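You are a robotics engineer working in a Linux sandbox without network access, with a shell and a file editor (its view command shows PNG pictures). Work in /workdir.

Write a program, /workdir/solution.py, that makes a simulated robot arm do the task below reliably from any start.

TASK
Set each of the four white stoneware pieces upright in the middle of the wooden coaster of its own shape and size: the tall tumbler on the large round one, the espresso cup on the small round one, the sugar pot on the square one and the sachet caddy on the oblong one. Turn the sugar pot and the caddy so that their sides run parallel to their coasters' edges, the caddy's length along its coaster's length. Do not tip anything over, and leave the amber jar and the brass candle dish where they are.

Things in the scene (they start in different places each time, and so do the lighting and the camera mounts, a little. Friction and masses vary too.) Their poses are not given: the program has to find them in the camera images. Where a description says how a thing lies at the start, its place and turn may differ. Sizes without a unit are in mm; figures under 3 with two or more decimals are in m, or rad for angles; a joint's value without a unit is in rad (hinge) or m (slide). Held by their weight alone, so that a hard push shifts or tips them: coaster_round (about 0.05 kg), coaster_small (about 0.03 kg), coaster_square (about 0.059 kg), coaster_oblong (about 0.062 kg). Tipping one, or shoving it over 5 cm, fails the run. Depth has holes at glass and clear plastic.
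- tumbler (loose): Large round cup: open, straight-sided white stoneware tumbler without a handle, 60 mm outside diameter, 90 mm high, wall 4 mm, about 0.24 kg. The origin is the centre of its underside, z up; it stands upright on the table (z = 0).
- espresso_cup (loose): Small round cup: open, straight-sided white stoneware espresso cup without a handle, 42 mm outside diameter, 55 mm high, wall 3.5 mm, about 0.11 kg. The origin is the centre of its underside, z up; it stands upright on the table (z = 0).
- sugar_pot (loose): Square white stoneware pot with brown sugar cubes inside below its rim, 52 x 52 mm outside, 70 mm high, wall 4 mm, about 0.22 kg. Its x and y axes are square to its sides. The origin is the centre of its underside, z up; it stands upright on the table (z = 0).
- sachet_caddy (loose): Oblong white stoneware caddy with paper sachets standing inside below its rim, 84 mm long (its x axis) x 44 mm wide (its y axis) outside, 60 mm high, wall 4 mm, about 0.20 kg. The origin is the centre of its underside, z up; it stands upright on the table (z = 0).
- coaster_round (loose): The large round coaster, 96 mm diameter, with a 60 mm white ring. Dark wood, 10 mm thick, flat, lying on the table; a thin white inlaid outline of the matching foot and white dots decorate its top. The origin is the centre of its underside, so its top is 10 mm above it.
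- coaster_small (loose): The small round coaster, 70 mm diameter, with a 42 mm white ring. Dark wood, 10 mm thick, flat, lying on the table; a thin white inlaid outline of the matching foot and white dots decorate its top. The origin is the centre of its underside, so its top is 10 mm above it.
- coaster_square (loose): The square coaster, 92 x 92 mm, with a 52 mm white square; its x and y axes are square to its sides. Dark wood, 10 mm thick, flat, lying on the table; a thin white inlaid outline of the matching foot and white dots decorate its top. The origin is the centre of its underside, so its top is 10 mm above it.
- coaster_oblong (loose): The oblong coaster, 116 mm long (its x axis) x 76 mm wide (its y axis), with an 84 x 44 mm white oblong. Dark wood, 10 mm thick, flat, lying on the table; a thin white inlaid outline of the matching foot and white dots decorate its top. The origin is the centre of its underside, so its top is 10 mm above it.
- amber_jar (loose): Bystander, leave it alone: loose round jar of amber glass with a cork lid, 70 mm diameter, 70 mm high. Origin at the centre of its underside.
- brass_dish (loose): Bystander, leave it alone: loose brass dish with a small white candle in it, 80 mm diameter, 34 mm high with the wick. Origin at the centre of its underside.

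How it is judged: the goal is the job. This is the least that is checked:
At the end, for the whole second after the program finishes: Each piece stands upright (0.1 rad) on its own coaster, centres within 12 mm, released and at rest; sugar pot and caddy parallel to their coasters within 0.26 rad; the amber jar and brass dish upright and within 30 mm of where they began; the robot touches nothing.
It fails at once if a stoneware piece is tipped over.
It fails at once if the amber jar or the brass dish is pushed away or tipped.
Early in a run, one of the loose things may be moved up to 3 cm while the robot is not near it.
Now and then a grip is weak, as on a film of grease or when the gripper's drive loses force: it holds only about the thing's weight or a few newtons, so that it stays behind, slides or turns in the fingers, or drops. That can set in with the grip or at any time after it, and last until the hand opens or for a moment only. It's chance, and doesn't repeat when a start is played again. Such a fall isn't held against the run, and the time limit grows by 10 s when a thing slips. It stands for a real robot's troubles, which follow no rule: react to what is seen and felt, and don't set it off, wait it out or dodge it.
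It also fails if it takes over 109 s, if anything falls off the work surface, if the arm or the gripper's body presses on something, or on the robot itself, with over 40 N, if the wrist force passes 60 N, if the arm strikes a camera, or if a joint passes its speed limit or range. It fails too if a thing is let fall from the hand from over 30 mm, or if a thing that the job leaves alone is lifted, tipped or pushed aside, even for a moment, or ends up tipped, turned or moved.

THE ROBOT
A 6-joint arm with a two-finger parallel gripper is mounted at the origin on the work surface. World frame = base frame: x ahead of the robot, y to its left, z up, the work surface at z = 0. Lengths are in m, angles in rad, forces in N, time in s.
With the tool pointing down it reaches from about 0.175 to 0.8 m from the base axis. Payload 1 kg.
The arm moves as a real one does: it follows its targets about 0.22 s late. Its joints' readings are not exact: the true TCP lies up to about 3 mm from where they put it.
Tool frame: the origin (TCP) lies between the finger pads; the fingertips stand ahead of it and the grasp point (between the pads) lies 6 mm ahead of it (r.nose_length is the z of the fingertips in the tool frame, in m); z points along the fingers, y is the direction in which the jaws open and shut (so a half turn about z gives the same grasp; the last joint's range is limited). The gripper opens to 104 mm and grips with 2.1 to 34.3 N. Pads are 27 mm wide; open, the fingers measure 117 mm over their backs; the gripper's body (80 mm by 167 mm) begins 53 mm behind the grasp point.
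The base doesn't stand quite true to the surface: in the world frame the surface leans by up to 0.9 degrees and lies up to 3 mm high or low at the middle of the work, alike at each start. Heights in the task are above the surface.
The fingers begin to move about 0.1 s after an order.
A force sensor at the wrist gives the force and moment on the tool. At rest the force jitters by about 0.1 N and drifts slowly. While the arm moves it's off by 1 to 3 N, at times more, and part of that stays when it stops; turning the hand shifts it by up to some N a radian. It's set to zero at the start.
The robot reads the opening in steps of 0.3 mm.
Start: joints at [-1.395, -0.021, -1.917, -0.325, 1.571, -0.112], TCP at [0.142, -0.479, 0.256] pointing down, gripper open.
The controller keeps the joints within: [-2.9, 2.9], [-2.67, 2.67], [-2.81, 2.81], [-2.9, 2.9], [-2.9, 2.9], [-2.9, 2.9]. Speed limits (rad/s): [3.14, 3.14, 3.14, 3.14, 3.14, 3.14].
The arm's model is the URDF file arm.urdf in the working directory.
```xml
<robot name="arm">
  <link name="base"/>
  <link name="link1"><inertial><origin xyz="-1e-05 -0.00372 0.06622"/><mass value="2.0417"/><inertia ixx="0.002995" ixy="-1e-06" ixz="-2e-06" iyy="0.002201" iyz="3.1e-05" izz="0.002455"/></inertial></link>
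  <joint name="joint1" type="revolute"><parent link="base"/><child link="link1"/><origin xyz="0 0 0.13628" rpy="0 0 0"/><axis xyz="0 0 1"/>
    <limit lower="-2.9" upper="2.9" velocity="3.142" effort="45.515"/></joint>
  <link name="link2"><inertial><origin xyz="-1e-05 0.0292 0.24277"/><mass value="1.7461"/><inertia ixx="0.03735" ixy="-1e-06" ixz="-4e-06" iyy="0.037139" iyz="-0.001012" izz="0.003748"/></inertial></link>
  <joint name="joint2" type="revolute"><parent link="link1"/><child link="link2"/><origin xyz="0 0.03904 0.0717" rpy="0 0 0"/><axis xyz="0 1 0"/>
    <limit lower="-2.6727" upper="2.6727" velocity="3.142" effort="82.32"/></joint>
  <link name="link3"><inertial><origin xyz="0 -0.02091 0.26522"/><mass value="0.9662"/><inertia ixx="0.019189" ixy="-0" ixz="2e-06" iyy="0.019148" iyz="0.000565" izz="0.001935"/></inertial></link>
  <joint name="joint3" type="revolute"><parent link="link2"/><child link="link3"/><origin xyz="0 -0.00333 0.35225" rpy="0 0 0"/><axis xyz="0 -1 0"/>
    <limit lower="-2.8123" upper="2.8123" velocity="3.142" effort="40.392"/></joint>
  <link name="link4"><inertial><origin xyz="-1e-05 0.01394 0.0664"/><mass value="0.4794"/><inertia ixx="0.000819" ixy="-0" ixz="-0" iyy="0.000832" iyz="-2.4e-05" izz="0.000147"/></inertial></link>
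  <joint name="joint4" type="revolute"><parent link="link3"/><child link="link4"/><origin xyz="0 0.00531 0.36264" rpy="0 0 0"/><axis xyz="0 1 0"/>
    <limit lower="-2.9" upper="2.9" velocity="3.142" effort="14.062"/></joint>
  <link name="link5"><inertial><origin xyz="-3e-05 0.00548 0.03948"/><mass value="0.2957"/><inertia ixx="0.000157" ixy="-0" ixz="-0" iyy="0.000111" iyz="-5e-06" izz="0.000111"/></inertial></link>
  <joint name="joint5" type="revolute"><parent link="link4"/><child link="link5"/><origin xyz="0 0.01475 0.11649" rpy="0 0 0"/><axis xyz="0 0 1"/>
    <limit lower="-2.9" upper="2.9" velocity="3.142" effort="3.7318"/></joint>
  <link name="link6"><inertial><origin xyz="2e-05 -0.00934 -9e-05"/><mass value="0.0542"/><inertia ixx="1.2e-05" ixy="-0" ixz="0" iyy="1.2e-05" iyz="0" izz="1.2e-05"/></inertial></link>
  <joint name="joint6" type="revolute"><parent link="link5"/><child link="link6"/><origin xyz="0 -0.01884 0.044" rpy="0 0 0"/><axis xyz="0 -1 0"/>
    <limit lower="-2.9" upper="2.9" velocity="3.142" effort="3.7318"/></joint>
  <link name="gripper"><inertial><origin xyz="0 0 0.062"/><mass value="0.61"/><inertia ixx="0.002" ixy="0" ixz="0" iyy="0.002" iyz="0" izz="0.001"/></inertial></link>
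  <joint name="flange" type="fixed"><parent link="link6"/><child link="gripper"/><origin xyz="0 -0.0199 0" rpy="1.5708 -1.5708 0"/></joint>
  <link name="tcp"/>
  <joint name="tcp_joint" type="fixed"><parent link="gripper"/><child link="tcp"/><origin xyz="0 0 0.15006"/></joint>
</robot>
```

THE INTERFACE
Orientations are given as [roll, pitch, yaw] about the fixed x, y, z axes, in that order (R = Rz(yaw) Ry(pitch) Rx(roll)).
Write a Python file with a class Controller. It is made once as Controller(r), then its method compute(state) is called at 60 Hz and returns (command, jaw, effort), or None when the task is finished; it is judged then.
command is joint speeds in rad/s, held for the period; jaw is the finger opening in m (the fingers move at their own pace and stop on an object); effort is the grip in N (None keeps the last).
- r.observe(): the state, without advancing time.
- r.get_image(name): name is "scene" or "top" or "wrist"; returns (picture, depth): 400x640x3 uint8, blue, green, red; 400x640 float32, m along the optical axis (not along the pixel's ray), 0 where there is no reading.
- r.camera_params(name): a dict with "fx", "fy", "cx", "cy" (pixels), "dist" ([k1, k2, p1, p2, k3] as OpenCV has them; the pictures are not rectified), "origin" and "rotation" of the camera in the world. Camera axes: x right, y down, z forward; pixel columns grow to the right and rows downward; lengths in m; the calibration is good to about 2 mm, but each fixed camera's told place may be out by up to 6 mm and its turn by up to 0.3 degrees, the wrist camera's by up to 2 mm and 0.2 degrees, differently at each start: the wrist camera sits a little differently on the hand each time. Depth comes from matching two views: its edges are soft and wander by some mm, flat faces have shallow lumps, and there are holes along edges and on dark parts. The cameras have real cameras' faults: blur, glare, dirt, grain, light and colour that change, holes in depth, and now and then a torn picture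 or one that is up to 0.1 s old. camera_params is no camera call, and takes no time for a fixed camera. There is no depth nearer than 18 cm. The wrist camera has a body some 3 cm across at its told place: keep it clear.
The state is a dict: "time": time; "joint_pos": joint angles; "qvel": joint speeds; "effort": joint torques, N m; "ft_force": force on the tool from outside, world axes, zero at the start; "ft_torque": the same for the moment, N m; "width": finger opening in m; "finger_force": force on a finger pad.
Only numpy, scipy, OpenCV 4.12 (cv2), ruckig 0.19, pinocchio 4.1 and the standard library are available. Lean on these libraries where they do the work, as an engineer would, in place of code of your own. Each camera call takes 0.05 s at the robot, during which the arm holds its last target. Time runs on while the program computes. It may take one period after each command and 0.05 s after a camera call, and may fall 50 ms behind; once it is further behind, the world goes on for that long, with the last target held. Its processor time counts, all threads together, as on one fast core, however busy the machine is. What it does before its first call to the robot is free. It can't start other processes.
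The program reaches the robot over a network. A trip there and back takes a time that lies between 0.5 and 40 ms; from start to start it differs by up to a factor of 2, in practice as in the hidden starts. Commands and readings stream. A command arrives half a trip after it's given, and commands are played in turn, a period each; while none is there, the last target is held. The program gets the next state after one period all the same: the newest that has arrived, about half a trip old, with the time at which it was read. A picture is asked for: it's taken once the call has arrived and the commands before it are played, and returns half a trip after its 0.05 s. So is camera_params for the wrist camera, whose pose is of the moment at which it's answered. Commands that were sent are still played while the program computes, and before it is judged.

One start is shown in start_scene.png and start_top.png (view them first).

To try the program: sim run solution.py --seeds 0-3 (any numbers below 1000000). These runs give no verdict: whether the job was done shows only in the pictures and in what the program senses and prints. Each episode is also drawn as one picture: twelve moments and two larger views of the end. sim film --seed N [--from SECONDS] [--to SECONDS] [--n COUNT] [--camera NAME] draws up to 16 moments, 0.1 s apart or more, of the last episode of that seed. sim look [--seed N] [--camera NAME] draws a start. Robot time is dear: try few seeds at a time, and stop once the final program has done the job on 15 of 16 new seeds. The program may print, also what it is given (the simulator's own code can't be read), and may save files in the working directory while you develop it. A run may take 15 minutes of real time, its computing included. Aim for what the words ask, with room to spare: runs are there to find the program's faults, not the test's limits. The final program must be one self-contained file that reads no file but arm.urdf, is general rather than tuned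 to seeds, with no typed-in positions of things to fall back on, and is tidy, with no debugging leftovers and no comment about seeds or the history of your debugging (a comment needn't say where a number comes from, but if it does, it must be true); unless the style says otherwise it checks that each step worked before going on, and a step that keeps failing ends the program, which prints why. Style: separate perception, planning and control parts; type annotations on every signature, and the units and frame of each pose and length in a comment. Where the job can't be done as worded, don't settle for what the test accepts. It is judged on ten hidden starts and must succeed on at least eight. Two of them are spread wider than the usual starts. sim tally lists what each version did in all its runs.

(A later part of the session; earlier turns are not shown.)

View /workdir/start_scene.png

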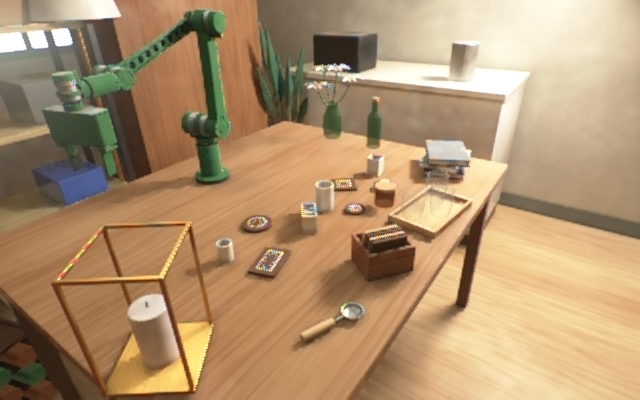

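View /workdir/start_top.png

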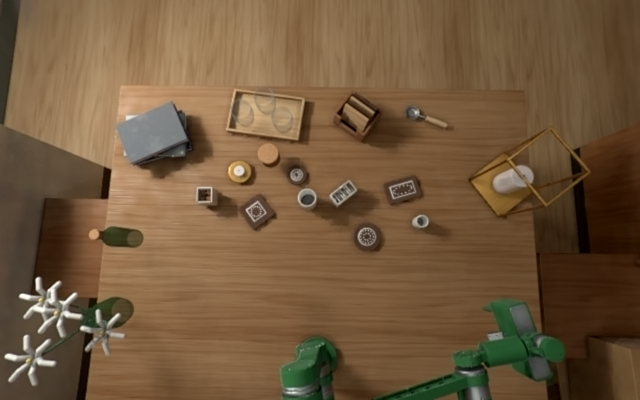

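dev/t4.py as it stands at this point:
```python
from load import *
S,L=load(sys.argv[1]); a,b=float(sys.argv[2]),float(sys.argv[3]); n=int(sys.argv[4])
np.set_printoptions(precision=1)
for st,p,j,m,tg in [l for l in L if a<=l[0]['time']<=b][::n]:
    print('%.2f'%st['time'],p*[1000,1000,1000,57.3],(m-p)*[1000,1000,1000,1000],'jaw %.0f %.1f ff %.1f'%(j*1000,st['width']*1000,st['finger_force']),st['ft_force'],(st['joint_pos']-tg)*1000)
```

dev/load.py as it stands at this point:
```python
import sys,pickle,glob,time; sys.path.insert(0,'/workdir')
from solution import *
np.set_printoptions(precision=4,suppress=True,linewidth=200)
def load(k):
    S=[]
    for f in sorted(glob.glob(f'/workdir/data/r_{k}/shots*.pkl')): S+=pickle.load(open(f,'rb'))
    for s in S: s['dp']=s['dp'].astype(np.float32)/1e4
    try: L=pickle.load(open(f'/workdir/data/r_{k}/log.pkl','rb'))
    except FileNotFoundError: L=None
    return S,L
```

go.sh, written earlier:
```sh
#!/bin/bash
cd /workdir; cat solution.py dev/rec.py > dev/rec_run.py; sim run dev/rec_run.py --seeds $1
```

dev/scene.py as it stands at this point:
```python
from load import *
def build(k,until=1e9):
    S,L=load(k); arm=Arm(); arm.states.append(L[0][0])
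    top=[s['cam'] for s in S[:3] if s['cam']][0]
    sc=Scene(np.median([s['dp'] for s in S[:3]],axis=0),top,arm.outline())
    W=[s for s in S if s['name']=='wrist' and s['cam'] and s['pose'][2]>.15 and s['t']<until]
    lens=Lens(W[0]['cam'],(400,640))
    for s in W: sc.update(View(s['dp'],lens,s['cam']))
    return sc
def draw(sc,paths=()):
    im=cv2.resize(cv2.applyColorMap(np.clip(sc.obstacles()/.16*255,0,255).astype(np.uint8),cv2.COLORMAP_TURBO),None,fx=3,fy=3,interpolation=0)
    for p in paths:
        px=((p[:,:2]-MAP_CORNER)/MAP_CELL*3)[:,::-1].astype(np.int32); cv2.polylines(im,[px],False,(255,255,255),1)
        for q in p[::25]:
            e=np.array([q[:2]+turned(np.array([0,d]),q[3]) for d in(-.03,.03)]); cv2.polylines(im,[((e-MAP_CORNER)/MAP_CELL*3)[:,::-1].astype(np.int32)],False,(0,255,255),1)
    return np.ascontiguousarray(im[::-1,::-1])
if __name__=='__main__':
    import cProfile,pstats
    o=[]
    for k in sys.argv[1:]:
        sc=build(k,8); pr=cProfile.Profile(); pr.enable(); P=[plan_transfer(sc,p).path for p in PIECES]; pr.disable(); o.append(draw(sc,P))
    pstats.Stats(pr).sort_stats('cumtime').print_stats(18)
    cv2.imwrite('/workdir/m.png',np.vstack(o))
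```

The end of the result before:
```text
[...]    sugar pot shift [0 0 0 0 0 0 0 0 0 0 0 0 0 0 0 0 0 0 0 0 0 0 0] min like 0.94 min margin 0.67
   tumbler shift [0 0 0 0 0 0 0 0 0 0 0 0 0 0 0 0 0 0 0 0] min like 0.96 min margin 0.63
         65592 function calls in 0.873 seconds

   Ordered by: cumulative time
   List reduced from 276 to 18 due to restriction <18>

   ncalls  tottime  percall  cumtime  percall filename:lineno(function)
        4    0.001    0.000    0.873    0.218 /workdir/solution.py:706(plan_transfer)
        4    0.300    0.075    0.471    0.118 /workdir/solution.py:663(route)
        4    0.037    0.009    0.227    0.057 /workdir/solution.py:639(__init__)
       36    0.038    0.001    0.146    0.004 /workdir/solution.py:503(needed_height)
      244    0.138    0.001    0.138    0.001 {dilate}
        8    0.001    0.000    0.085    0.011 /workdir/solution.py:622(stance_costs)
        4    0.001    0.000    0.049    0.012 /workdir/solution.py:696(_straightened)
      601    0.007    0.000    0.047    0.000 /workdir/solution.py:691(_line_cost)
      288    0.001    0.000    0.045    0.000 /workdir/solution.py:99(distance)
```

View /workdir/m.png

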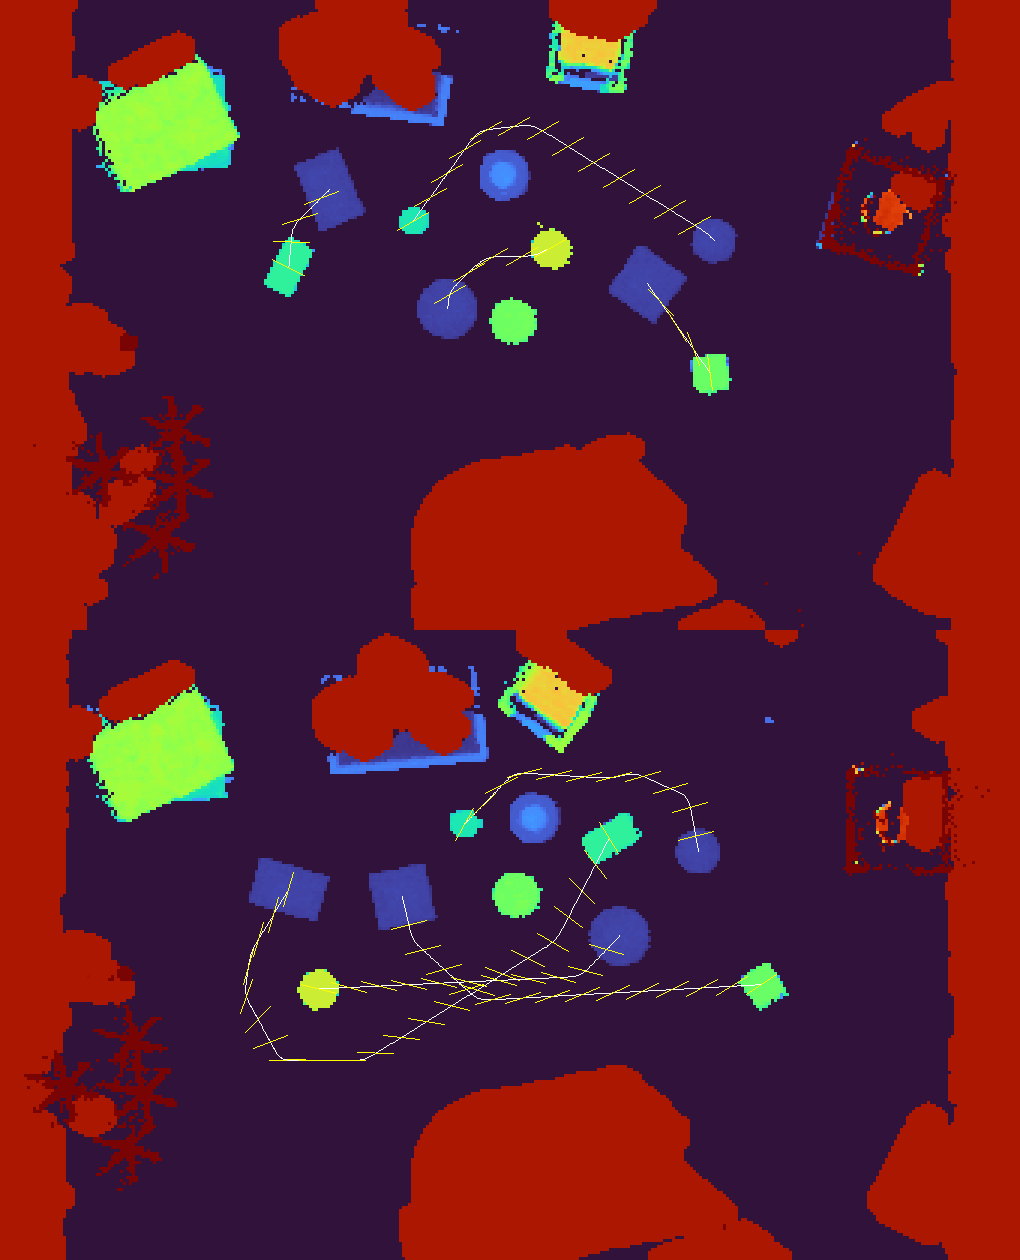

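```bash
cd /workdir; time dev/go.sh 5-10
```

```text
seed 5: ran (82.73 s, 6.06 s of it while the program computed)
  peaks (forces smoothed over 0.04 s; joint_speed as a share of its limit): {'wrist_N': 6.33, 'joint_speed': 0.54}
  printed:
            plan espresso cup drop 0.027 grip 0.033 False [ 0.48 -0.05  0.05  0.  ] [0.57 0.37 0.06 0.  ] len 0.45
     13.0 s  espresso cup: the jaws did not close on it firmly
            plan espresso cup drop 0.027 grip 0.033 False [ 0.48 -0.05  0.05  0.  ] [0.57 0.37 0.06 0.  ] len 0.45
            in-hand coaster [ 0.2 -0.3]
     28.6 s  espresso cup: on its coaster, 0.8 mm and 0.00 rad off
            plan sachet caddy drop 0.027 grip 0.035 False [0.62 0.21 0.05 0.2 ] [ 0.62 -0.27  0.06 -0.53] len 0.63
            in-hand coaster [0.2 0.1]
     45.5 s  sachet caddy: on its coaster, 0.5 mm and 0.00 rad off
            plan sugar pot drop 0.027 grip 0.039 False [0.44 0.36 0.05 1.21] [0.58 0.04 0.07 0.81] len 0.39
            in-hand coaster [0.3 0.1]
     60.5 s  sugar pot: on its coaster, 1.4 mm and 0.00 rad off
            plan tumbler drop 0.027 grip 0.056 False [ 0.44 -0.28  0.07  0.79] [0.43 0.17 0.08 0.79] len 0.48
            in-hand coaster [ 0.3 -0.7]
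     75.7 s  tumbler: on its coaster, 1.0 mm and 0.00 rad off
     77.3 s  espresso cup: on its coaster, 2.3 mm and 0.00 rad off
     79.5 s  sachet caddy: on its coaster, 1.4 mm and 0.00 rad off
     81.1 s  sugar pot: on its coaster, 1.6 mm and 0.01 rad off
     81.1 s  done: all four pieces were seen on their coasters
    saved 28894_2916 shift 0.0011
seed 6: ran (80.44 s, 5.92 s of it while the program computed)
  peaks (forces smoothed over 0.04 s; joint_speed as a share of its limit): {'wrist_N': 5.51, 'joint_speed': 0.57}
  printed:
            plan espresso cup drop 0.027 grip 0.033 False [ 0.51 -0.12  0.05  1.57] [ 0.53 -0.43  0.06  0.26] len 0.41
            in-hand coaster [1.1 1. ]
     22.9 s  espresso cup: on its coaster, 2.3 mm and 0.00 rad off
            plan sachet caddy drop 0.027 grip 0.035 False [ 0.49 -0.21  0.05  0.08] [ 0.71 -0.08  0.06  0.12] len 0.30
            in-hand coaster [ 0.  -0.9]
     37.7 s  sachet caddy: on its coaster, 0.9 mm and 0.00 rad off
            plan sugar pot drop 0.027 grip 0.039 False [0.45 0.28 0.05 2.21] [0.59 0.25 0.07 1.29] len 0.18
            in-hand coaster [-0.   0.9]
     52.2 s  sugar pot: on its coaster, 0.7 mm and 0.00 rad off
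            plan tumbler drop 0.027 grip 0.056 False [0.44 0.   0.07 0.  ] [0.55 0.08 0.08 0.  ] len 0.15
     59.7 s  tumbler: it slipped in the fingers
            plan tumbler drop 0.027 grip 0.056 False [0.45 0.01 0.07 0.  ] [0.55 0.08 0.08 0.  ] len 0.14
            in-hand coaster [-0.2 -1.3]
     73.5 s  tumbler: on its coaster, 1.4 mm and 0.00 rad off
     75.4 s  espresso cup: on its coaster, 1.9 mm and 0.00 rad off
     77.2 s  sachet caddy: on its coaster, 1.4 mm and 0.01 rad off
     78.9 s  sugar pot: on its coaster, 1.6 mm and 0.01 rad off
     78.9 s  done: all four pieces were seen on their coasters
    saved 28900_9753 shift 0.0009
seed 7: ran (84.95 s, 6.08 s of it while the program computed)
  peaks (forces smoothed over 0.04 s; joint_speed as a share of its limit): {'wrist_N': 6.07, 'joint_speed': 0.53}
  printed:
            plan espresso cup drop 0.027 grip 0.033 False [0.36 0.35 0.05 0.52] [0.52 0.25 0.06 0.52] len 0.19
     13.4 s  espresso cup: it slipped in the fingers
            plan espresso cup drop 0.027 grip 0.033 False [0.36 0.35 0.05 0.52] [0.52 0.25 0.06 0.52] len 0.19
     20.0 s  espresso cup: the jaws did not close on it firmly
            plan espresso cup drop 0.027 grip 0.033 False [0.36 0.35 0.05 0.52] [0.52 0.25 0.06 0.52] len 0.19
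            in-hand coaster [-0.6  0.3]
     34.0 s  espresso cup: on its coaster, 1.4 mm and 0.00 rad off
            plan sachet caddy drop 0.027 grip 0.035 False [ 0.39 -0.32  0.05 -1.36] [ 0.55 -0.24  0.06 -0.91] len 0.19
            in-hand coaster [-1.4 -1. ]
     48.0 s  sachet caddy: on its coaster, 1.4 mm and 0.00 rad off
            plan sugar pot drop 0.027 grip 0.039 False [ 0.67 -0.2   0.05 -0.39] [ 0.46 -0.45  0.07 -0.39] len 0.37
            in-hand coaster [ 0.4 -0.1]
     63.3 s  sugar pot: on its coaster, 1.5 mm and 0.01 rad off
            plan tumbler drop 0.027 grip 0.056 False [0.55 0.05 0.07 0.26] [0.45 0.4  0.08 0.26] len 0.41
            in-hand coaster [ 0.4 -0. ]
     78.7 s  tumbler: on its coaster, 1.4 mm and 0.00 rad off
     80.0 s  espresso cup: on its coaster, 1.2 mm and 0.00 rad off
     81.9 s  sachet caddy: on its coaster, 1.3 mm and 0.01 rad off
     83.4 s  sugar pot: on its coaster, 1.8 mm and 0.01 rad off
     83.4 s  done: all four pieces were seen on their coasters
    saved 28899_346 shift 0.002
seed 8: ran (70.63 s, 5.75 s of it while the program computed)
  peaks (forces smoothed over 0.04 s; joint_speed as a share of its limit): {'wrist_N': 5.78, 'joint_speed': 0.63}
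  printed:
            plan espresso cup drop 0.027 grip 0.033 False [ 0.42 -0.07  0.05  0.52] [0.53 0.04 0.06 0.52] len 0.16
            in-hand coaster [-0.5 -1.2]
     20.5 s  espresso cup: on its coaster, 1.2 mm and 0.00 rad off
            plan sachet caddy drop 0.027 grip 0.035 False [ 0.61 -0.07  0.05  1.18] [ 0.65 -0.2   0.06 -0.41] len 0.22
            in-hand coaster [0.1 2.2]
     36.4 s  sachet caddy: on its coaster, 0.3 mm and 0.00 rad off
            plan sugar pot drop 0.028 grip 0.039 False [0.56 0.14 0.05 0.62] [0.68 0.04 0.07 1.15] len 0.16
            in-hand coaster [0.2 0.9]
     50.2 s  sugar pot: on its coaster, 0.7 mm and 0.00 rad off
            plan tumbler drop 0.027 grip 0.056 False [ 0.31 -0.33  0.07 -0.79] [ 0.51 -0.18  0.08 -0.79] len 0.25
            in-hand coaster [-1.5 -1.1]
     64.3 s  tumbler: on its coaster, 1.1 mm and 0.00 rad off
     65.8 s  espresso cup: on its coaster, 1.8 mm and 0.00 rad off
     67.5 s  sachet caddy: on its coaster, 0.3 mm and 0.00 rad off
     69.1 s  sugar pot: on its coaster, 1.4 mm and 0.00 rad off
     69.1 s  done: all four pieces were seen on their coasters
    saved 28904_2363 shift 0.002
seed 9: ran (78.91 s, 4.97 s of it while the program computed)
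  peaks (forces smoothed over 0.04 s; joint_speed as a share of its limit): {'wrist_N': 7.25, 'joint_speed': 0.63}
  printed:
            plan espresso cup drop 0.027 grip 0.033 False [0.47 0.4  0.05 0.79] [ 0.69 -0.01  0.06  0.79] len 0.49
            in-hand coaster [0.  0.1]
     22.4 s  espresso cup: on its coaster, 0.8 mm and 0.00 rad off
            plan sachet caddy drop 0.027 grip 0.035 False [ 0.37 -0.29  0.05 -2.36] [ 0.46  0.13  0.06 -1.32] len 0.50
            in-hand coaster [-1.  -0.4]
     39.4 s  sachet caddy: on its coaster, 0.4 mm and 0.01 rad off
            plan sugar pot drop 0.027 grip 0.039 False [ 0.62  0.18  0.05 -0.23] [ 0.64 -0.21  0.07 -1.42] len 1.05
            in-hand coaster [-0.6 -0.3]
     58.5 s  sugar pot: on its coaster, 0.6 mm and 0.01 rad off
            plan tumbler drop 0.027 grip 0.056 False [ 0.5   0.01  0.07 -0.26] [ 0.47 -0.19  0.08 -0.26] len 0.21
            in-hand coaster [0.  0.8]
     72.0 s  tumbler: on its coaster, 1.3 mm and 0.00 rad off
     73.7 s  espresso cup: on its coaster, 1.2 mm and 0.00 rad off
     75.4 s  sachet caddy: on its coaster, 2.2 mm and 0.01 rad off
     77.3 s  sugar pot: on its coaster, 1.8 mm and 0.01 rad off
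     77.3 s  done: all four pieces were seen on their coasters
    saved 16678_2191 shift 0.0006
seed 10: ran (83.54 s, 4.65 s of it while the program computed)
  peaks (forces smoothed over 0.04 s; joint_speed as a share of its limit): {'wrist_N': 7.49, 'joint_speed': 0.64}
  printed:
            plan espresso cup drop 0.027 grip 0.033 False [ 0.41 -0.35  0.05  0.26] [0.4  0.17 0.06 0.52] len 0.56
            in-hand coaster [ 0.8 -1.2]
     22.3 s  espresso cup: on its coaster, 2.2 mm and 0.00 rad off
            plan sachet caddy drop 0.027 grip 0.035 False [0.52 0.14 0.05 0.64] [ 0.58  0.3   0.06 -1.06] len 0.22
     31.0 s  sachet caddy: it slipped in the fingers
            plan sachet caddy drop 0.027 grip 0.035 False [0.52 0.14 0.05 0.58] [ 0.58  0.3   0.06 -1.06] len 0.22
            in-hand coaster [0.9 0.8]
     46.0 s  sachet caddy: on its coaster, 0.7 mm and 0.01 rad off
            plan sugar pot drop 0.027 grip 0.039 False [0.44 0.25 0.05 0.8 ] [ 0.52 -0.29  0.07 -0.38] len 0.64
            in-hand coaster [-0.1 -0.6]
     63.0 s  sugar pot: on its coaster, 1.0 mm and 0.00 rad off
            plan tumbler drop 0.027 grip 0.056 False [ 0.66 -0.15  0.07  0.  ] [0.69 0.08 0.08 0.  ] len 0.23
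            in-hand coaster [-0.1 -1.7]
     76.5 s  tumbler: on its coaster, 1.5 mm and 0.00 rad off
     78.3 s  espresso cup: on its coaster, 2.2 mm and 0.00 rad off
     80.0 s  sachet caddy: on its coaster, 2.3 mm and 0.01 rad off
     82.0 s  sugar pot: on its coaster, 1.0 mm and 0.00 rad off
     82.0 s  done: all four pieces were seen on their coasters
    saved 19440_8635 shift 0.0024
seed 5 drawn, picture: /workdir/pics/film_11_5.png
seed 6 drawn, picture: /workdir/pics/film_11_6.png
seed 7 drawn, picture: /workdir/pics/film_11_7.png
seed 8 drawn, picture: /workdir/pics/film_11_8.png
seed 9 drawn, picture: /workdir/pics/film_11_9.png
seed 10 drawn, picture: /workdir/pics/film_11_10.png
6 run

real	7m1.833s
user	0m0.088s
sys	0m0.155s
```

```bash
cd /workdir; export OMP_NUM_THREADS=1; cut3() { cut -c1-130; }; echo S5; python3 dev/t4.py 28894_2916 12.2 14.6 8|cut3; echo S6;python3 dev/t4.py 28900_9753 56.8 62.5 8|cut3; echo S7; python3 dev/t4.py 28899_346 12 15.5 10|cut3;python3 dev/t4.py 28899_346 19.2 21 8|cut3; echo S10; python3 dev/t4.py 19440_8635 29 33.5 8|cut3
cat > dev/t6.py <<'EOF'
from load import *
rows=[]
for a in sys.argv[1:]:
    k,t0,t1=a.split(':'); S,_=load(k); H=[s for s in S if float(t0)<=s['t']<=float(t1)]
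    H=H if len(H)<=6 else [H[0]]+H[-5:]
    ims=[]
    for s in H:
        im=cv2.resize(s['im'][120:,150:470],None,fx=.7,fy=.7); cv2.putText(im,'%.2f'%s['t'],(4,16),0,.5,(0,255,255),1); ims.append(im)
    while len(ims)<6: ims.append(ims[0]*0)
    rows.append(np.hstack(ims))
cv2.imwrite('/workdir/m.png',np.vstack(rows))
EOF
python3 dev/t6.py 28900_9753:56:60 28899_346:12:14 19440_8635:28.5:31.5
```

View /workdir/m.png

```text
S5
12.20 [479.8 -50.1  33.    0. ] [ 0.3 -0.1  1.  -0.3] jaw 62 61.9 ff 0.0 [-0.2 -1.1  0.1] [-0.2 -2.4  0.4  1.8  0.1  0.1]
12.33 [479.8 -50.1  33.    0. ] [ 0.2 -0.1  0.4 -0.3] jaw 56 61.9 ff 0.0 [-0.7 -1.   0.2] [-0.2 -0.9  0.2  0.5  0.1  0.1]
12.47 [479.8 -50.1  33.    0. ] [ 0.1 -0.1  0.2 -0.3] jaw 43 57.8 ff 0.0 [-0.3 -0.9 -0.1] [-0.2 -0.4  0.1  0.1  0.1  0.1]
12.60 [479.8 -50.1  33.    0. ] [ 0.1 -0.1  0.1 -0.2] jaw 30 45.8 ff 0.0 [-0.4 -1.  -0.1] [-0.1 -0.1  0.1 -0.1  0.1  0.1]
12.73 [479.8 -50.1  33.    0. ] [ 0.1 -0.1  0.1  0. ] jaw 30 41.1 ff 25.0 [-0.6 -1.1  0.1] [ 0.1 -0.1  0.1 -0.1 -0.5  0.1]
12.87 [479.8 -50.1  33.    0. ] [ 0.1 -0.   0.1  0.7] jaw 0 40.8 ff 7.9 [-0.2 -0.9  0. ] [ 0.3 -0.1  0.1 -0.1 -0.8 -0.4]
13.00 [479.8 -50.1  33.1   0. ] [ 0.1 -0.   0.  -0.5] jaw 0 40.8 ff 2.6 [-0.2 -1.1  0. ] [ 0.4  0.2  0.1 -0.4 -1.1  0.9]
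13.13 [479.8 -50.1  35.2   0. ] [ 0.1 -0.  -2.1 -0.5] jaw 0 40.8 ff 2.6 [-0.3 -1.1 -0. ] [ 0.5  6.7 -0.2 -7.3 -1.2  0.9]
13.27 [479.8 -50.1  37.    0. ] [-0.4 -0.  -4.  -0.5] jaw 0 40.8 ff 2.6 [-0.5 -1.1 -0.6] [  0.5  11.3  -0.6 -10.   -1.7   1. ]
13.40 [479.8 -50.1  36.7   0. ] [-0.5  0.1 -2.  -0.1] jaw 0 40.8 ff 2.6 [-0.5 -1.1 -0.3] [ 0.5  5.  -0.5 -3.5 -1.3  0.6]
13.53 [479.8 -50.1  35.1   0. ] [-0.4  0.1  0.7  0.1] jaw 0 40.8 ff 2.6 [-0.5 -1.4 -0.5] [ 0.5 -2.8 -0.3  3.8 -0.8  0.4]
13.67 [479.8 -50.1  33.5   0. ] [-0.3  0.2  2.3  0.2] jaw 0 40.8 ff 2.6 [-0.8 -1.2 -0.7] [ 0.5 -7.8 -0.1  8.5 -0.5  0.3]
13.80 [479.8 -50.1  31.9   0. ] [0.3 0.2 3.6 0.2] jaw 0 40.8 ff 2.6 [-0.5 -0.9 -0.1] [  0.5 -10.4   0.2   8.8  -0.    0.3]
13.93 [479.8 -50.1  30.3   0. ] [0.3 0.2 3.5 0.3] jaw 0 40.8 ff 2.6 [-0.1 -1.1  0.4] [  0.5 -10.1   0.4   9.1  -0.    0.3]
14.07 [479.8 -50.1  28.7   0. ] [0.3 0.2 3.2 0.3] jaw 0 40.8 ff 2.6 [-0.6 -1.3  0.1] [ 0.6 -9.5  0.6  9.1 -0.   0.3]
14.20 [479.8 -50.1  27.2   0. ] [0.3 0.2 3.  0.3] jaw 0 40.8 ff 2.6 [-0.4 -0.9  0.2] [ 0.5 -8.8  0.7  8.8 -0.   0.3]
14.33 [479.8 -50.1  27.    0. ] [0.3 0.2 1.6 0.3] jaw 0 40.8 ff 2.6 [-0.3 -1.   0.2] [ 0.5 -4.6  0.6  4.6 -0.   0.3]
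14.47 [479.8 -50.1  27.    0. ] [0.2 0.2 0.6 0.3] jaw 0 40.8 ff 2.6 [-0.4 -1.3 -0. ] [ 0.6 -1.6  0.3  1.6 -0.2  0.2]
14.60 [479.8 -50.1  27.    0. ] [0.1 0.2 0.3 0.3] jaw 0 40.8 ff 2.6 [-0.6 -1.1  0. ] [ 0.5 -0.5  0.2  0.5 -0.2  0.2]
S6
56.81 [436.1   0.5  56.    0. ] [ 0.6  0.9 18.   0.4] jaw 80 80.0 ff 0.0 [-1.5 -0.2 -0.7] [  0.8 -58.9  12.   72.9   3.    0.4]
56.94 [436.1   0.5  56.    0. ] [ 0.1  0.4  6.2 -0.7] jaw 80 80.0 ff 0.0 [-1.  -0.3  0. ] [ -0.3 -21.1   3.6  26.    2.5   0.4]
57.08 [436.1   0.5  56.    0. ] [ 0.2 -0.2  2.3 -0.5] jaw 80 80.0 ff 0.0 [-1.9 -0.4 -0.4] [-0.3 -7.4  1.3  8.3 -0.3  0.2]
57.21 [436.1   0.5  56.    0. ] [ 0.2 -0.1  0.9 -0.4] jaw 80 80.0 ff 0.0 [-1.7  0.  -0.1] [-0.3 -2.7  0.6  2.5  0.4  0.1]
57.34 [436.1   0.5  56.    0. ] [ 0.2 -0.1  0.4 -0.3] jaw 75 80.0 ff 0.0 [-1.7  0.1 -0.3] [-0.3 -1.   0.3  0.7  0.3  0.1]
57.48 [436.1   0.5  56.    0. ] [ 0.1 -0.1  0.2 -0.4] jaw 62 77.8 ff 0.0 [-1.7 -0.1 -0.3] [-0.3 -0.4  0.1  0.2  0.1  0.1]
57.61 [436.1   0.5  56.    0. ] [ 0.  -0.1  0.1 -0.4] jaw 50 66.0 ff 0.0 [-1.6 -0.3 -0.2] [-0.3 -0.2  0.1  0.1  0.1  0.1]
57.74 [436.1   0.5  56.    0. ] [ 0.  -0.2  0.1 -0.2] jaw 48 59.5 ff 25.0 [-1.8 -0.2 -0. ] [-0.3 -0.1  0.  -0.  -0.4 -0.1]
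57.88 [436.1   0.5  56.    0. ] [ 0.  -0.2  0.1 -0.3] jaw 0 59.5 ff 25.0 [-1.7 -0.3 -0.2] [-0.3 -0.1  0.   0.  -0.4 -0. ]
58.07 [436.1   0.5  56.    0. ] [ 0.  -0.2  0.  -0.2] jaw 0 59.5 ff 25.0 [-1.9 -0.4  0.1] [-0.1  0.   0.1 -0.2 -0.7  0.1]
58.20 [436.1   0.5  59.6   0. ] [ 0.  -0.2 -3.5 -0.2] jaw 0 59.5 ff 25.0 [-2.  -0.3  0.3] [  0.   12.1  -1.5 -13.8  -1.    0.2]
58.40 [436.1   0.5  67.8   0. ] [ -1.5   0.4 -10.4   0.8] jaw 0 59.5 ff 25.0 [-1.4 -0.1 -2.2] [  0.3  31.   -5.9 -31.1   0.7  -0.6
58.53 [436.1   0.5  71.    0. ] [-2.1  0.7 -9.6  0.9] jaw 0 59.5 ff 25.0 [-1.7 -0.1 -2.9] [  0.3  26.5  -7.4 -27.7   1.5  -0.6]
58.67 [436.1   0.5  71.    0. ] [-1.   0.5 -4.1  0.9] jaw 0 59.5 ff 25.0 [-1.4 -0.6 -2.3] [  0.3  11.   -3.7 -12.    0.9  -0.6]
58.80 [436.1   0.5  71.    0. ] [-0.5  0.3 -1.5  0.8] jaw 0 59.5 ff 25.0 [-1.7 -0.3 -2.7] [ 0.4  3.6 -1.6 -4.   0.5 -0.4]
58.93 [436.1   0.5  71.    0. ] [-0.3  0.2 -0.6  0.6] jaw 0 59.5 ff 25.0 [-1.8 -0.2 -2.8] [ 0.3  1.2 -0.8 -1.2  0.3 -0.2]
59.13 [439.4   2.5  71.    0. ] [-3.4 -1.8 -0.2  0.4] jaw 0 59.5 ff 25.0 [-1.5 -0.  -2.7] [ -5.1  -7.2 -10.   -2.4   0.2  -5.5]
59.33 [446.4   6.8  71.    0. ] [-6.5 -4.7  1.1 -2.4] jaw 0 58.4 ff 22.5 [-2.2 -0.1 -1.6] [-11.5 -18.2 -20.9  -5.3  -1.9  -9.1]
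59.46 [446.4   6.8  71.    0. ] [-2.  -1.9  1.2  0.5] jaw 0 58.4 ff 22.5 [-1.7 -0.5 -0.5] [-4.4 -8.  -7.6 -2.6 -1.2 -4.8]
59.59 [446.4   6.8  71.    0. ] [-0.  -0.8  1.2  1.5] jaw 0 58.4 ff 22.5 [-2.6 -0.4  0.5] [-1.4 -3.5 -1.7 -1.6 -1.2 -2.8]
59.86 [446.4   6.8  71.    0. ] [ 0.7 -0.5  0.9  0.3] jaw 0 58.4 ff 22.5 [-1.9 -1.   1.7] [-0.3 -1.   0.9 -1.  -1.4 -0.6]
59.99 [446.4   6.8  68.9   0. ] [ 0.7 -0.4  2.9  0. ] jaw 0 58.4 ff 22.5 [-1.3 -1.3  1.8] [-0.2 -7.1  2.2  6.8 -1.  -0.3]
60.12 [446.4   6.8  64.3   0. ] [ 0.7 -0.3  6.4  0. ] jaw 0 58.4 ff 22.5 [-1.7 -1.   2.2] [ -0.1 -18.8   4.6  22.1  -0.9  -0.1]
60.26 [446.4   6.8  60.5   0. ] [ 1.2 -0.3  7.7  0.1] jaw 0 58.4 ff 22.5 [-1.4 -1.4  2.1] [ -0.  -21.9   5.8  25.2  -0.7  -0.1]
60.39 [446.4   6.8  60.    0. ] [ 0.7 -0.1  4.1  0.2] jaw 0 58.4 ff 22.5 [-1.  -1.2  1.4] [  0.1 -11.5   3.3  13.5  -0.3  -0.1]
60.52 [446.4   6.8  58.9   0. ] [ 0.3 -0.   2.5  0.2] jaw 0 58.4 ff 22.5 [-1.2 -1.2  1.6] [ 0.2 -7.5  1.8  8.8 -0.3  0. ]
60.66 [446.4   6.8  57.3   0. ] [0.2 0.  2.8 0.2] jaw 0 58.4 ff 22.5 [-1.4 -1.   1.7] [ 0.2 -8.6  1.5  9.7 -0.2  0. ]
60.79 [446.4   6.8  55.7   0. ] [0.1 0.1 2.9 0.2] jaw 0 58.4 ff 22.5 [-1.7 -1.2  2.2] [ 0.2 -9.3  1.4 10.4 -0.2  0. ]
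60.92 [446.4   6.8  54.1   0. ] [0.  0.1 2.9 0.2] jaw 0 58.4 ff 22.5 [-1.2 -1.   2. ] [ 0.2 -9.5  1.2 10.7 -0.1  0. ]
61.06 [446.4   6.8  52.5   0. ] [0.  0.1 2.9 0.2] jaw 0 58.4 ff 22.5 [-1.2 -1.6  2. ] [ 0.2 -9.7  1.1 10.8 -0.1  0. ]
61.19 [446.4   6.8  50.9   0. ] [-0.   0.1  2.9  0.2] jaw 0 58.4 ff 22.5 [-1.5 -1.4  1.9] [ 0.2 -9.7  1.1 10.8 -0.1  0. ]
61.33 [446.4   6.8  50.    0. ] [0.  0.1 2.3 0.2] jaw 0 58.4 ff 22.5 [-1.7 -1.2  2.2] [ 0.2 -7.5  0.8  8.3 -0.1  0. ]
61.46 [446.4   6.8  50.    0. ] [-0.   0.1  0.9  0.2] jaw 0 58.4 ff 22.5 [-1.8 -1.2  2. ] [ 0.2 -3.1  0.3  3.5 -0.   0. ]
61.59 [446.4   6.8  50.    0. ] [-0.   0.1  0.3  0.2] jaw 0 58.4 ff 22.5 [-1.7 -1.2  2.1] [ 0.2 -1.   0.1  1.2 -0.1  0. ]
61.73 [446.4   6.8  50.2   0. ] [-0.  -0.  -0.1 -0.1] jaw 60 58.4 ff 22.5 [-1.9 -1.   1.9] [ 0.   0.2 -0.  -0.2 -0.1  0.1]
61.86 [446.4   6.8  50.2   0. ] [-0.1  0.2 -0.2 -0. ] jaw 73 58.9 ff 0.4 [-1.3 -1.1  0.7] [ 0.   0.4 -0.1  0.   1.1  0. ]
61.99 [446.4   6.8  50.2   0. ] [-0.6  1.7 -0.7  1. ] jaw 80 69.6 ff 0.0 [-1.6  0.   0.1] [ 1.1  0.6 -1.1  0.2  5.9  0.1]
62.12 [446.4   6.8  50.2   0. ] [-0.6  1.5 -0.7  1. ] jaw 80 78.9 ff 0.0 [-1.4 -0.4 -0. ] [ 1.1  0.6 -1.1  0.3  5.   0.1]
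62.26 [446.4   6.8  50.2   0. ] [-0.7  0.9 -0.7  0.8] jaw 80 80.0 ff 0.0 [-1.2  0.  -0.4] [ 0.9  0.7 -1.1  0.2  2.   0.1]
62.39 [446.4   6.8  56.7   0. ] [-0.7  0.7 -7.2  0.8] jaw 80 80.0 ff 0.0 [-1.6 -0.1 -0.1] [  0.9  22.2  -3.5 -23.7   1.    0.1]
S7
12.01 [364.5 352.3  33.   30. ] [-0.1  0.3  0.2  0.7] jaw 43 57.8 ff 0.0 [-1.1  0.1 -0.1] [ 0.6 -0.4  0.1  0.1 -0.2  0. ]
12.18 [364.5 352.3  33.   30. ] [-0.1  0.2  0.1  0.8] jaw 30 42.5 ff 3.3 [-0.6 -0.7 -0.1] [ 0.6 -0.2  0.  -0.  -0.4 -0.1]
12.34 [364.5 352.3  33.   30. ] [-0.2  0.3  0.1  0.3] jaw 30 41.9 ff 25.0 [-1.1  0.2 -0. ] [ 0.7 -0.2  0.  -0.1  0.3  0.5]
12.51 [364.5 352.3  33.   30. ] [-0.2  0.3  0.1  0.2] jaw 0 41.9 ff 25.0 [-1.4 -0.   0.5] [ 0.6 -0.2 -0.  -0.2  0.4  0.4]
12.73 [364.5 352.3  37.5  30. ] [-0.2  0.3 -4.4  0.2] jaw 0 41.9 ff 25.0 [-1.4  0.   0.5] [  0.7  12.8  -0.6 -13.7   0.4   0.5]
12.97 [364.5 352.3  46.9  30. ] [ -1.2  -0.4 -10.7   2.7] jaw 0 41.9 ff 25.0 [-1.5  0.6 -1.2] [  0.6  27.5  -3.1 -26.4   0.4  -2. 
13.13 [364.5 352.3  48.   30. ] [-1.3 -0.6 -5.6  1.7] jaw 0 41.9 ff 25.0 [-1.6 -0.1 -0.9] [  0.6  12.9  -3.3 -12.8   0.2  -1. ]
13.30 [364.5 352.3  48.   30. ] [-0.7 -0.1 -1.6 -1.1] jaw 0 40.8 ff 9.0 [-0.8  0.  -0.9] [ 0.7  3.2 -1.5 -3.7  0.1  1.8]
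13.59 [364.5 352.3  48.   30. ] [-0.4  0.1 -0.2  0.6] jaw 0 40.8 ff 8.4 [-1.2  0.  -1. ] [ 0.6  0.2 -0.4 -0.2  0.   0.1]
13.76 [364.5 352.3  44.8  30. ] [-0.3  0.2  3.1  0.6] jaw 0 40.8 ff 8.4 [-1.3 -0.2 -0.9] [ 0.6 -8.8  0.6  9.6  0.   0.1]
13.93 [364.5 352.3  39.   30. ] [0.6 0.8 8.5 0.6] jaw 0 40.8 ff 8.4 [-1.4 -0.2  0.4] [  0.6 -21.7   2.2  19.6  -0.2   0.1]
14.09 [364.5 352.3  37.   30. ] [0.8 0.9 5.8 0.5] jaw 0 40.8 ff 8.4 [-1.1 -0.1  0.7] [  0.6 -13.7   2.5  12.5  -0.5   0.1]
14.26 [364.5 352.3  35.9  30. ] [0.8 0.9 3.4 0.6] jaw 0 40.8 ff 8.4 [-1.6 -0.5  1. ] [ 0.6 -7.1  2.5  6.7 -0.6  0.1]
14.43 [364.5 352.3  33.9  30. ] [0.4 0.6 3.2 0.6] jaw 0 40.8 ff 8.4 [-1.1  0.   0.6] [ 0.6 -7.7  1.6  7.6 -0.4  0.1]
14.59 [364.5 352.3  31.9  30. ] [-0.   0.3  3.   0.7] jaw 0 40.8 ff 8.4 [-1.   0.1  0.6] [ 0.6 -8.1  0.8  8.2 -0.2  0. ]
14.76 [364.5 352.3  29.9  30. ] [-0.2  0.2  2.9  0.7] jaw 0 40.8 ff 8.4 [-1.   0.1  0.6] [ 0.6 -8.1  0.4  8.3 -0.1  0. ]
14.93 [364.5 352.3  27.9  30. ] [-0.2  0.2  2.8  0.7] jaw 0 40.8 ff 8.4 [-1.2  0.   1.1] [ 0.6 -8.2  0.2  8.4 -0.2  0. ]
15.09 [364.5 352.3  27.   30. ] [-0.2  0.2  1.8  0.6] jaw 0 40.8 ff 8.4 [-0.9 -0.2  1.3] [ 0.6 -5.1  0.1  5.3 -0.3  0. ]
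15.26 [364.5 352.3  27.   30. ] [-0.2  0.2  0.5  0.6] jaw 0 40.8 ff 8.4 [-1.  -0.2  0.7] [ 0.6 -1.5 -0.   1.6 -0.3  0. ]
15.43 [364.4 352.5  27.1  30. ] [-0.1  0.   0.   0.2] jaw 0 40.8 ff 8.4 [-1.2 -0.3  0.8] [ 0.3 -0.1 -0.   0.2 -0.3  0.1]
19.20 [364.9 353.5  33.   30. ] [0.3 0.4 1.3 0.5] jaw 62 61.9 ff 0.0 [-0.9  0.1 -0.5] [ 0.3 -2.5  1.   2.1 -0.1 -0.1]
19.33 [364.9 353.5  33.   30. ] [0.1 0.4 0.6 0.6] jaw 56 61.9 ff 0.0 [-0.9  0.1 -0.3] [ 0.5 -1.   0.5  0.6 -0.1 -0.1]
19.47 [364.9 353.5  33.   30. ] [-0.   0.3  0.3  0.5] jaw 43 57.8 ff 0.0 [-1.1  0.3 -0.2] [ 0.4 -0.4  0.2  0.1 -0.  -0. ]
19.60 [364.9 353.5  33.   30. ] [-0.1  0.2  0.2  0.6] jaw 30 45.8 ff 0.0 [-1.1  0.4 -0.3] [ 0.5 -0.2  0.1  0.  -0.  -0. ]
19.73 [364.9 353.5  33.   30. ] [-0.1  0.2  0.1  0.6] jaw 30 40.8 ff 25.0 [-1.1  0.2  0. ] [ 0.5 -0.2  0.1 -0.1 -0.1 -0.1]
19.87 [364.9 353.5  33.   30. ] [-0.1  0.3  0.1  0.8] jaw 0 40.8 ff 7.9 [-1.1  0.3 -0. ] [ 0.6 -0.1  0.1 -0.1 -0.1 -0.2]
20.00 [364.9 353.5  33.1  30. ] [-0.1  0.3  0.1  0.9] jaw 0 40.8 ff 3.6 [-1.2  0.2  0.2] [ 0.6  0.   0.1 -0.3 -0.1 -0.2]
20.13 [364.9 353.5  35.2  30. ] [-0.1  0.3 -2.1  0.9] jaw 0 40.8 ff 3.6 [-1.3  0.2  0.2] [ 0.6  6.1 -0.2 -6.7 -0.1 -0.2]
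20.27 [364.9 353.5  37.   30. ] [-0.5  0.  -4.   0.8] jaw 0 40.8 ff 3.6 [-0.8  0.6 -0.5] [ 0.6 10.6 -0.5 -9.2  0.2 -0.2]
20.40 [364.9 353.5  36.7  30. ] [-0.7 -0.1 -2.2  0.7] jaw 0 40.8 ff 3.6 [-1.3  0.3 -0.7] [ 0.6  4.9 -0.5 -3.1  0.5 -0.1]
20.53 [364.9 353.5  35.1  30. ] [-0.6  0.   0.5  0.7] jaw 0 40.8 ff 3.6 [-1.4  0.1 -0.2] [ 0.6 -2.4 -0.3  3.6  0.4 -0.1]
20.67 [364.9 353.5  33.5  30. ] [-0.5  0.   2.2  0.6] jaw 0 40.8 ff 3.6 [-1.4 -0.  -0.2] [ 0.6 -7.1 -0.1  8.1  0.4 -0. ]
20.80 [364.9 353.5  31.9  30. ] [0.  0.4 3.8 0.6] jaw 0 40.8 ff 3.6 [-1.   0.3  0.8] [  0.6 -10.    0.1   8.    0.    0. ]
20.93 [364.9 353.5  30.3  30. ] [0.  0.4 3.6 0.6] jaw 0 40.8 ff 3.6 [-1.4  0.2  0.5] [ 0.6 -9.7  0.3  8.3  0.   0. ]
S10
29.01 [521.1 139.6  35.   36.9] [ 0.2 -0.5  0.1 -0.2] jaw 32 43.8 ff 25.0 [ 0.3 -1.   0.6] [-0.1 -0.1  0.1 -0.2 -2.5  0.1]
29.14 [521.1 139.6  35.   36.9] [ 0.2 -0.5  0.1 -0.2] jaw 0 43.8 ff 25.0 [ 0.6 -1.2  0.6] [-0.1 -0.1  0.1 -0.2 -2.5  0.1]
29.34 [521.1 139.6  35.   36.9] [ 0.2 -0.5  0.1 -0.2] jaw 0 43.8 ff 25.0 [ 0.7 -1.3  0.2] [-0.1 -0.1  0.1 -0.3 -2.2  0.1]
29.48 [521.1 139.6  38.6  36.9] [ 0.2 -0.4 -3.4 -0.3] jaw 0 43.8 ff 25.0 [ 0.8 -1.6  0.4] [ -0.2   9.2  -0.4 -10.   -1.9   0.2]
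29.68 [521.1 139.6  46.8  36.9] [ -1.7   0.5 -11.   -1.9] jaw 0 43.8 ff 25.0 [ 0.2 -0.9 -3.2] [ -0.1  25.1  -2.9 -21.5   4.    1.9
29.81 [521.1 139.6  50.   36.9] [-1.7  0.2 -9.7 -1.1] jaw 0 43.8 ff 25.0 [ 0.3 -0.9 -2.1] [ -0.   21.6  -3.7 -19.7   2.2   1.1]
29.94 [521.1 139.6  50.   36.9] [-1.5 -0.1 -4.8 -0.7] jaw 0 43.8 ff 25.0 [ 0.5 -0.7 -2.3] [-0.1  9.1 -3.4 -8.4  1.2  0.7]
30.07 [521.1 139.6  50.   36.9] [-0.9  0.1 -1.9 -0.4] jaw 0 43.8 ff 25.0 [ 0.7 -1.1 -2.4] [-0.1  3.1 -1.8 -2.8  1.4  0.4]
30.21 [521.1 139.6  50.   36.9] [-0.5  0.  -0.8 -0.2] jaw 0 43.8 ff 25.0 [ 0.7 -1.  -2.6] [-0.1  1.  -1.  -0.8  0.7  0.2]
30.41 [521.3 140.7  50.   35.7] [-0.3 -1.1 -0.2 20.2] jaw 0 43.8 ff 25.0 [ 0.6 -1.  -2.7] [ -2.1  -0.6  -1.6  -0.5   0.3 -22.3]
30.61 [521.6 143.2  50.   33.2] [-0.1 -3.1  0.3 42.5] jaw 0 43.8 ff 25.0 [ 0.7 -1.  -3. ] [ -4.6  -2.4  -3.1  -1.2  -3.1 -47.1]
30.74 [521.6 143.2  50.   33.2] [ 0.2 -0.6  1.  14.4] jaw 0 43.8 ff 25.0 [ 0.4 -0.6 -2.3] [ -1.7  -2.4  -1.1  -0.5   1.3 -16. ]
30.88 [521.6 143.2  50.   33.2] [0.3 0.  1.1 3.8] jaw 0 43.8 ff 25.0 [ 0.8 -1.1 -2.2] [-0.3 -2.3 -0.3 -0.2  0.7 -4. ]
31.01 [521.6 143.2  50.   33.2] [ 0.2 -0.2  0.7  0.5] jaw 0 43.8 ff 25.0 [ 0.4 -0.7 -2.2] [-0.3 -1.3 -0.1 -0.  -0.6 -0.7]
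31.27 [521.6 143.2  49.2  33.2] [ 0.   0.1  0.9 -0.2] jaw 0 43.8 ff 25.0 [ 0.6 -0.8 -2.4] [-0.  -2.3  0.2  2.2  0.4  0.3]
31.40 [521.6 143.2  45.   33.2] [-0.   0.   4.7 -0.2] jaw 0 43.8 ff 25.0 [ 0.6 -0.8 -2.2] [  0.  -11.9   1.3  13.6   0.2   0.3]
31.53 [521.6 143.2  40.5  33.2] [ 0.2  0.1  7.2 -0.2] jaw 0 43.8 ff 25.0 [ 0.3 -1.4 -2.5] [  0.  -17.9   2.1  19.9   0.    0.3]
31.67 [521.6 143.2  39.   33.2] [ 0.6  0.1  5.3 -0.2] jaw 0 43.8 ff 25.0 [ 0.8 -0.2 -2.1] [  0.1 -12.5   2.3  13.9  -0.    0.3]
31.80 [521.6 143.2  38.5  33.2] [ 0.9  0.2  3.  -0.1] jaw 0 43.8 ff 25.0 [ 1.  -1.2 -2.5] [ 0.1 -6.1  2.4  6.9 -0.   0.3]
31.93 [521.6 143.2  36.9  33.2] [ 0.6  0.1  3.  -0.1] jaw 0 43.8 ff 25.0 [ 1.1 -1.  -2.6] [ 0.1 -6.4  1.7  7.  -0.1  0.3]
32.07 [521.6 143.2  35.3  33.2] [0.7 0.1 3.4 0.4] jaw 0 43.8 ff 25.0 [ 0.6 -1.  -0.7] [ 0.1 -7.5  1.3  6.5 -0.1 -0.2]
32.20 [522.7 143.4  38.7  33.4] [ 0.4  0.2 -0.1 -0.6] jaw 47 43.8 ff 25.0 [-1.6 -1.9  5.8] [  0.1   1.3  -2.7 -10.2   0.3   0.7]
32.33 [522.7 143.4  38.7  33.4] [-0.1 -0.2 -0.7 -0.4] jaw 59 45.2 ff 0.0 [ 0.3 -1.5 -0.7] [ 0.1  1.8 -2.4 -7.1 -1.4  0.5]
32.47 [522.7 143.4  38.7  33.4] [-0.8 -0.1 -1.2  0.4] jaw 64 55.9 ff 0.0 [ 0.3 -1.  -0.1] [ 0.1  1.8 -2.1 -3.1 -0.  -0.2]
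32.60 [522.7 143.4  38.7  33.4] [-0.7 -0.  -1.2  0.6] jaw 64 63.3 ff 0.0 [ 0.2 -1.  -0. ] [ 0.1  1.8 -1.3 -1.3  0.1 -0.4]
32.73 [522.7 143.4  38.9  33.4] [-0.5 -0.  -1.3  0.5] jaw 64 63.8 ff 0.0 [ 0.3 -0.8  0. ] [ 0.1  2.4 -0.6 -1.2  0.  -0.4]
32.87 [522.7 143.4  49.9  33.4] [ -0.4  -0.  -11.9   0.5] jaw 64 64.1 ff 0.0 [ 0.4 -0.8 -0. ] [  0.1  29.4  -2.6 -30.3   0.   -0.4
33.00 [522.7 143.4  80.7  33.4] [ -0.7  -0.  -38.1   0.5] jaw 64 64.1 ff 0.0 [ 0.3 -1.6 -1.1] [   0.1   91.8  -13.8 -102.9    0.1 
33.13 [522.7 143.4 118.   33.4] [ -0.3   0.  -57.8   0.5] jaw 64 64.1 ff 0.0 [-1.  -0.5 -0.5] [   0.1  130.3  -33.1 -160.7    0.1 
33.27 [522.7 143.4 154.4  33.4] [  0.7   0.2 -64.4   0.5] jaw 64 64.1 ff 0.0 [ 0.2  0.1 -0.4] [   0.1  132.   -52.5 -183.4    0.  
33.40 [522.7 143.4 176.4  33.4] [  1.4   0.3 -51.8   0.5] jaw 64 64.1 ff 0.0 [ 0.4 -0.5 -0.5] [   0.1   97.   -52.4 -149.8    0.
```

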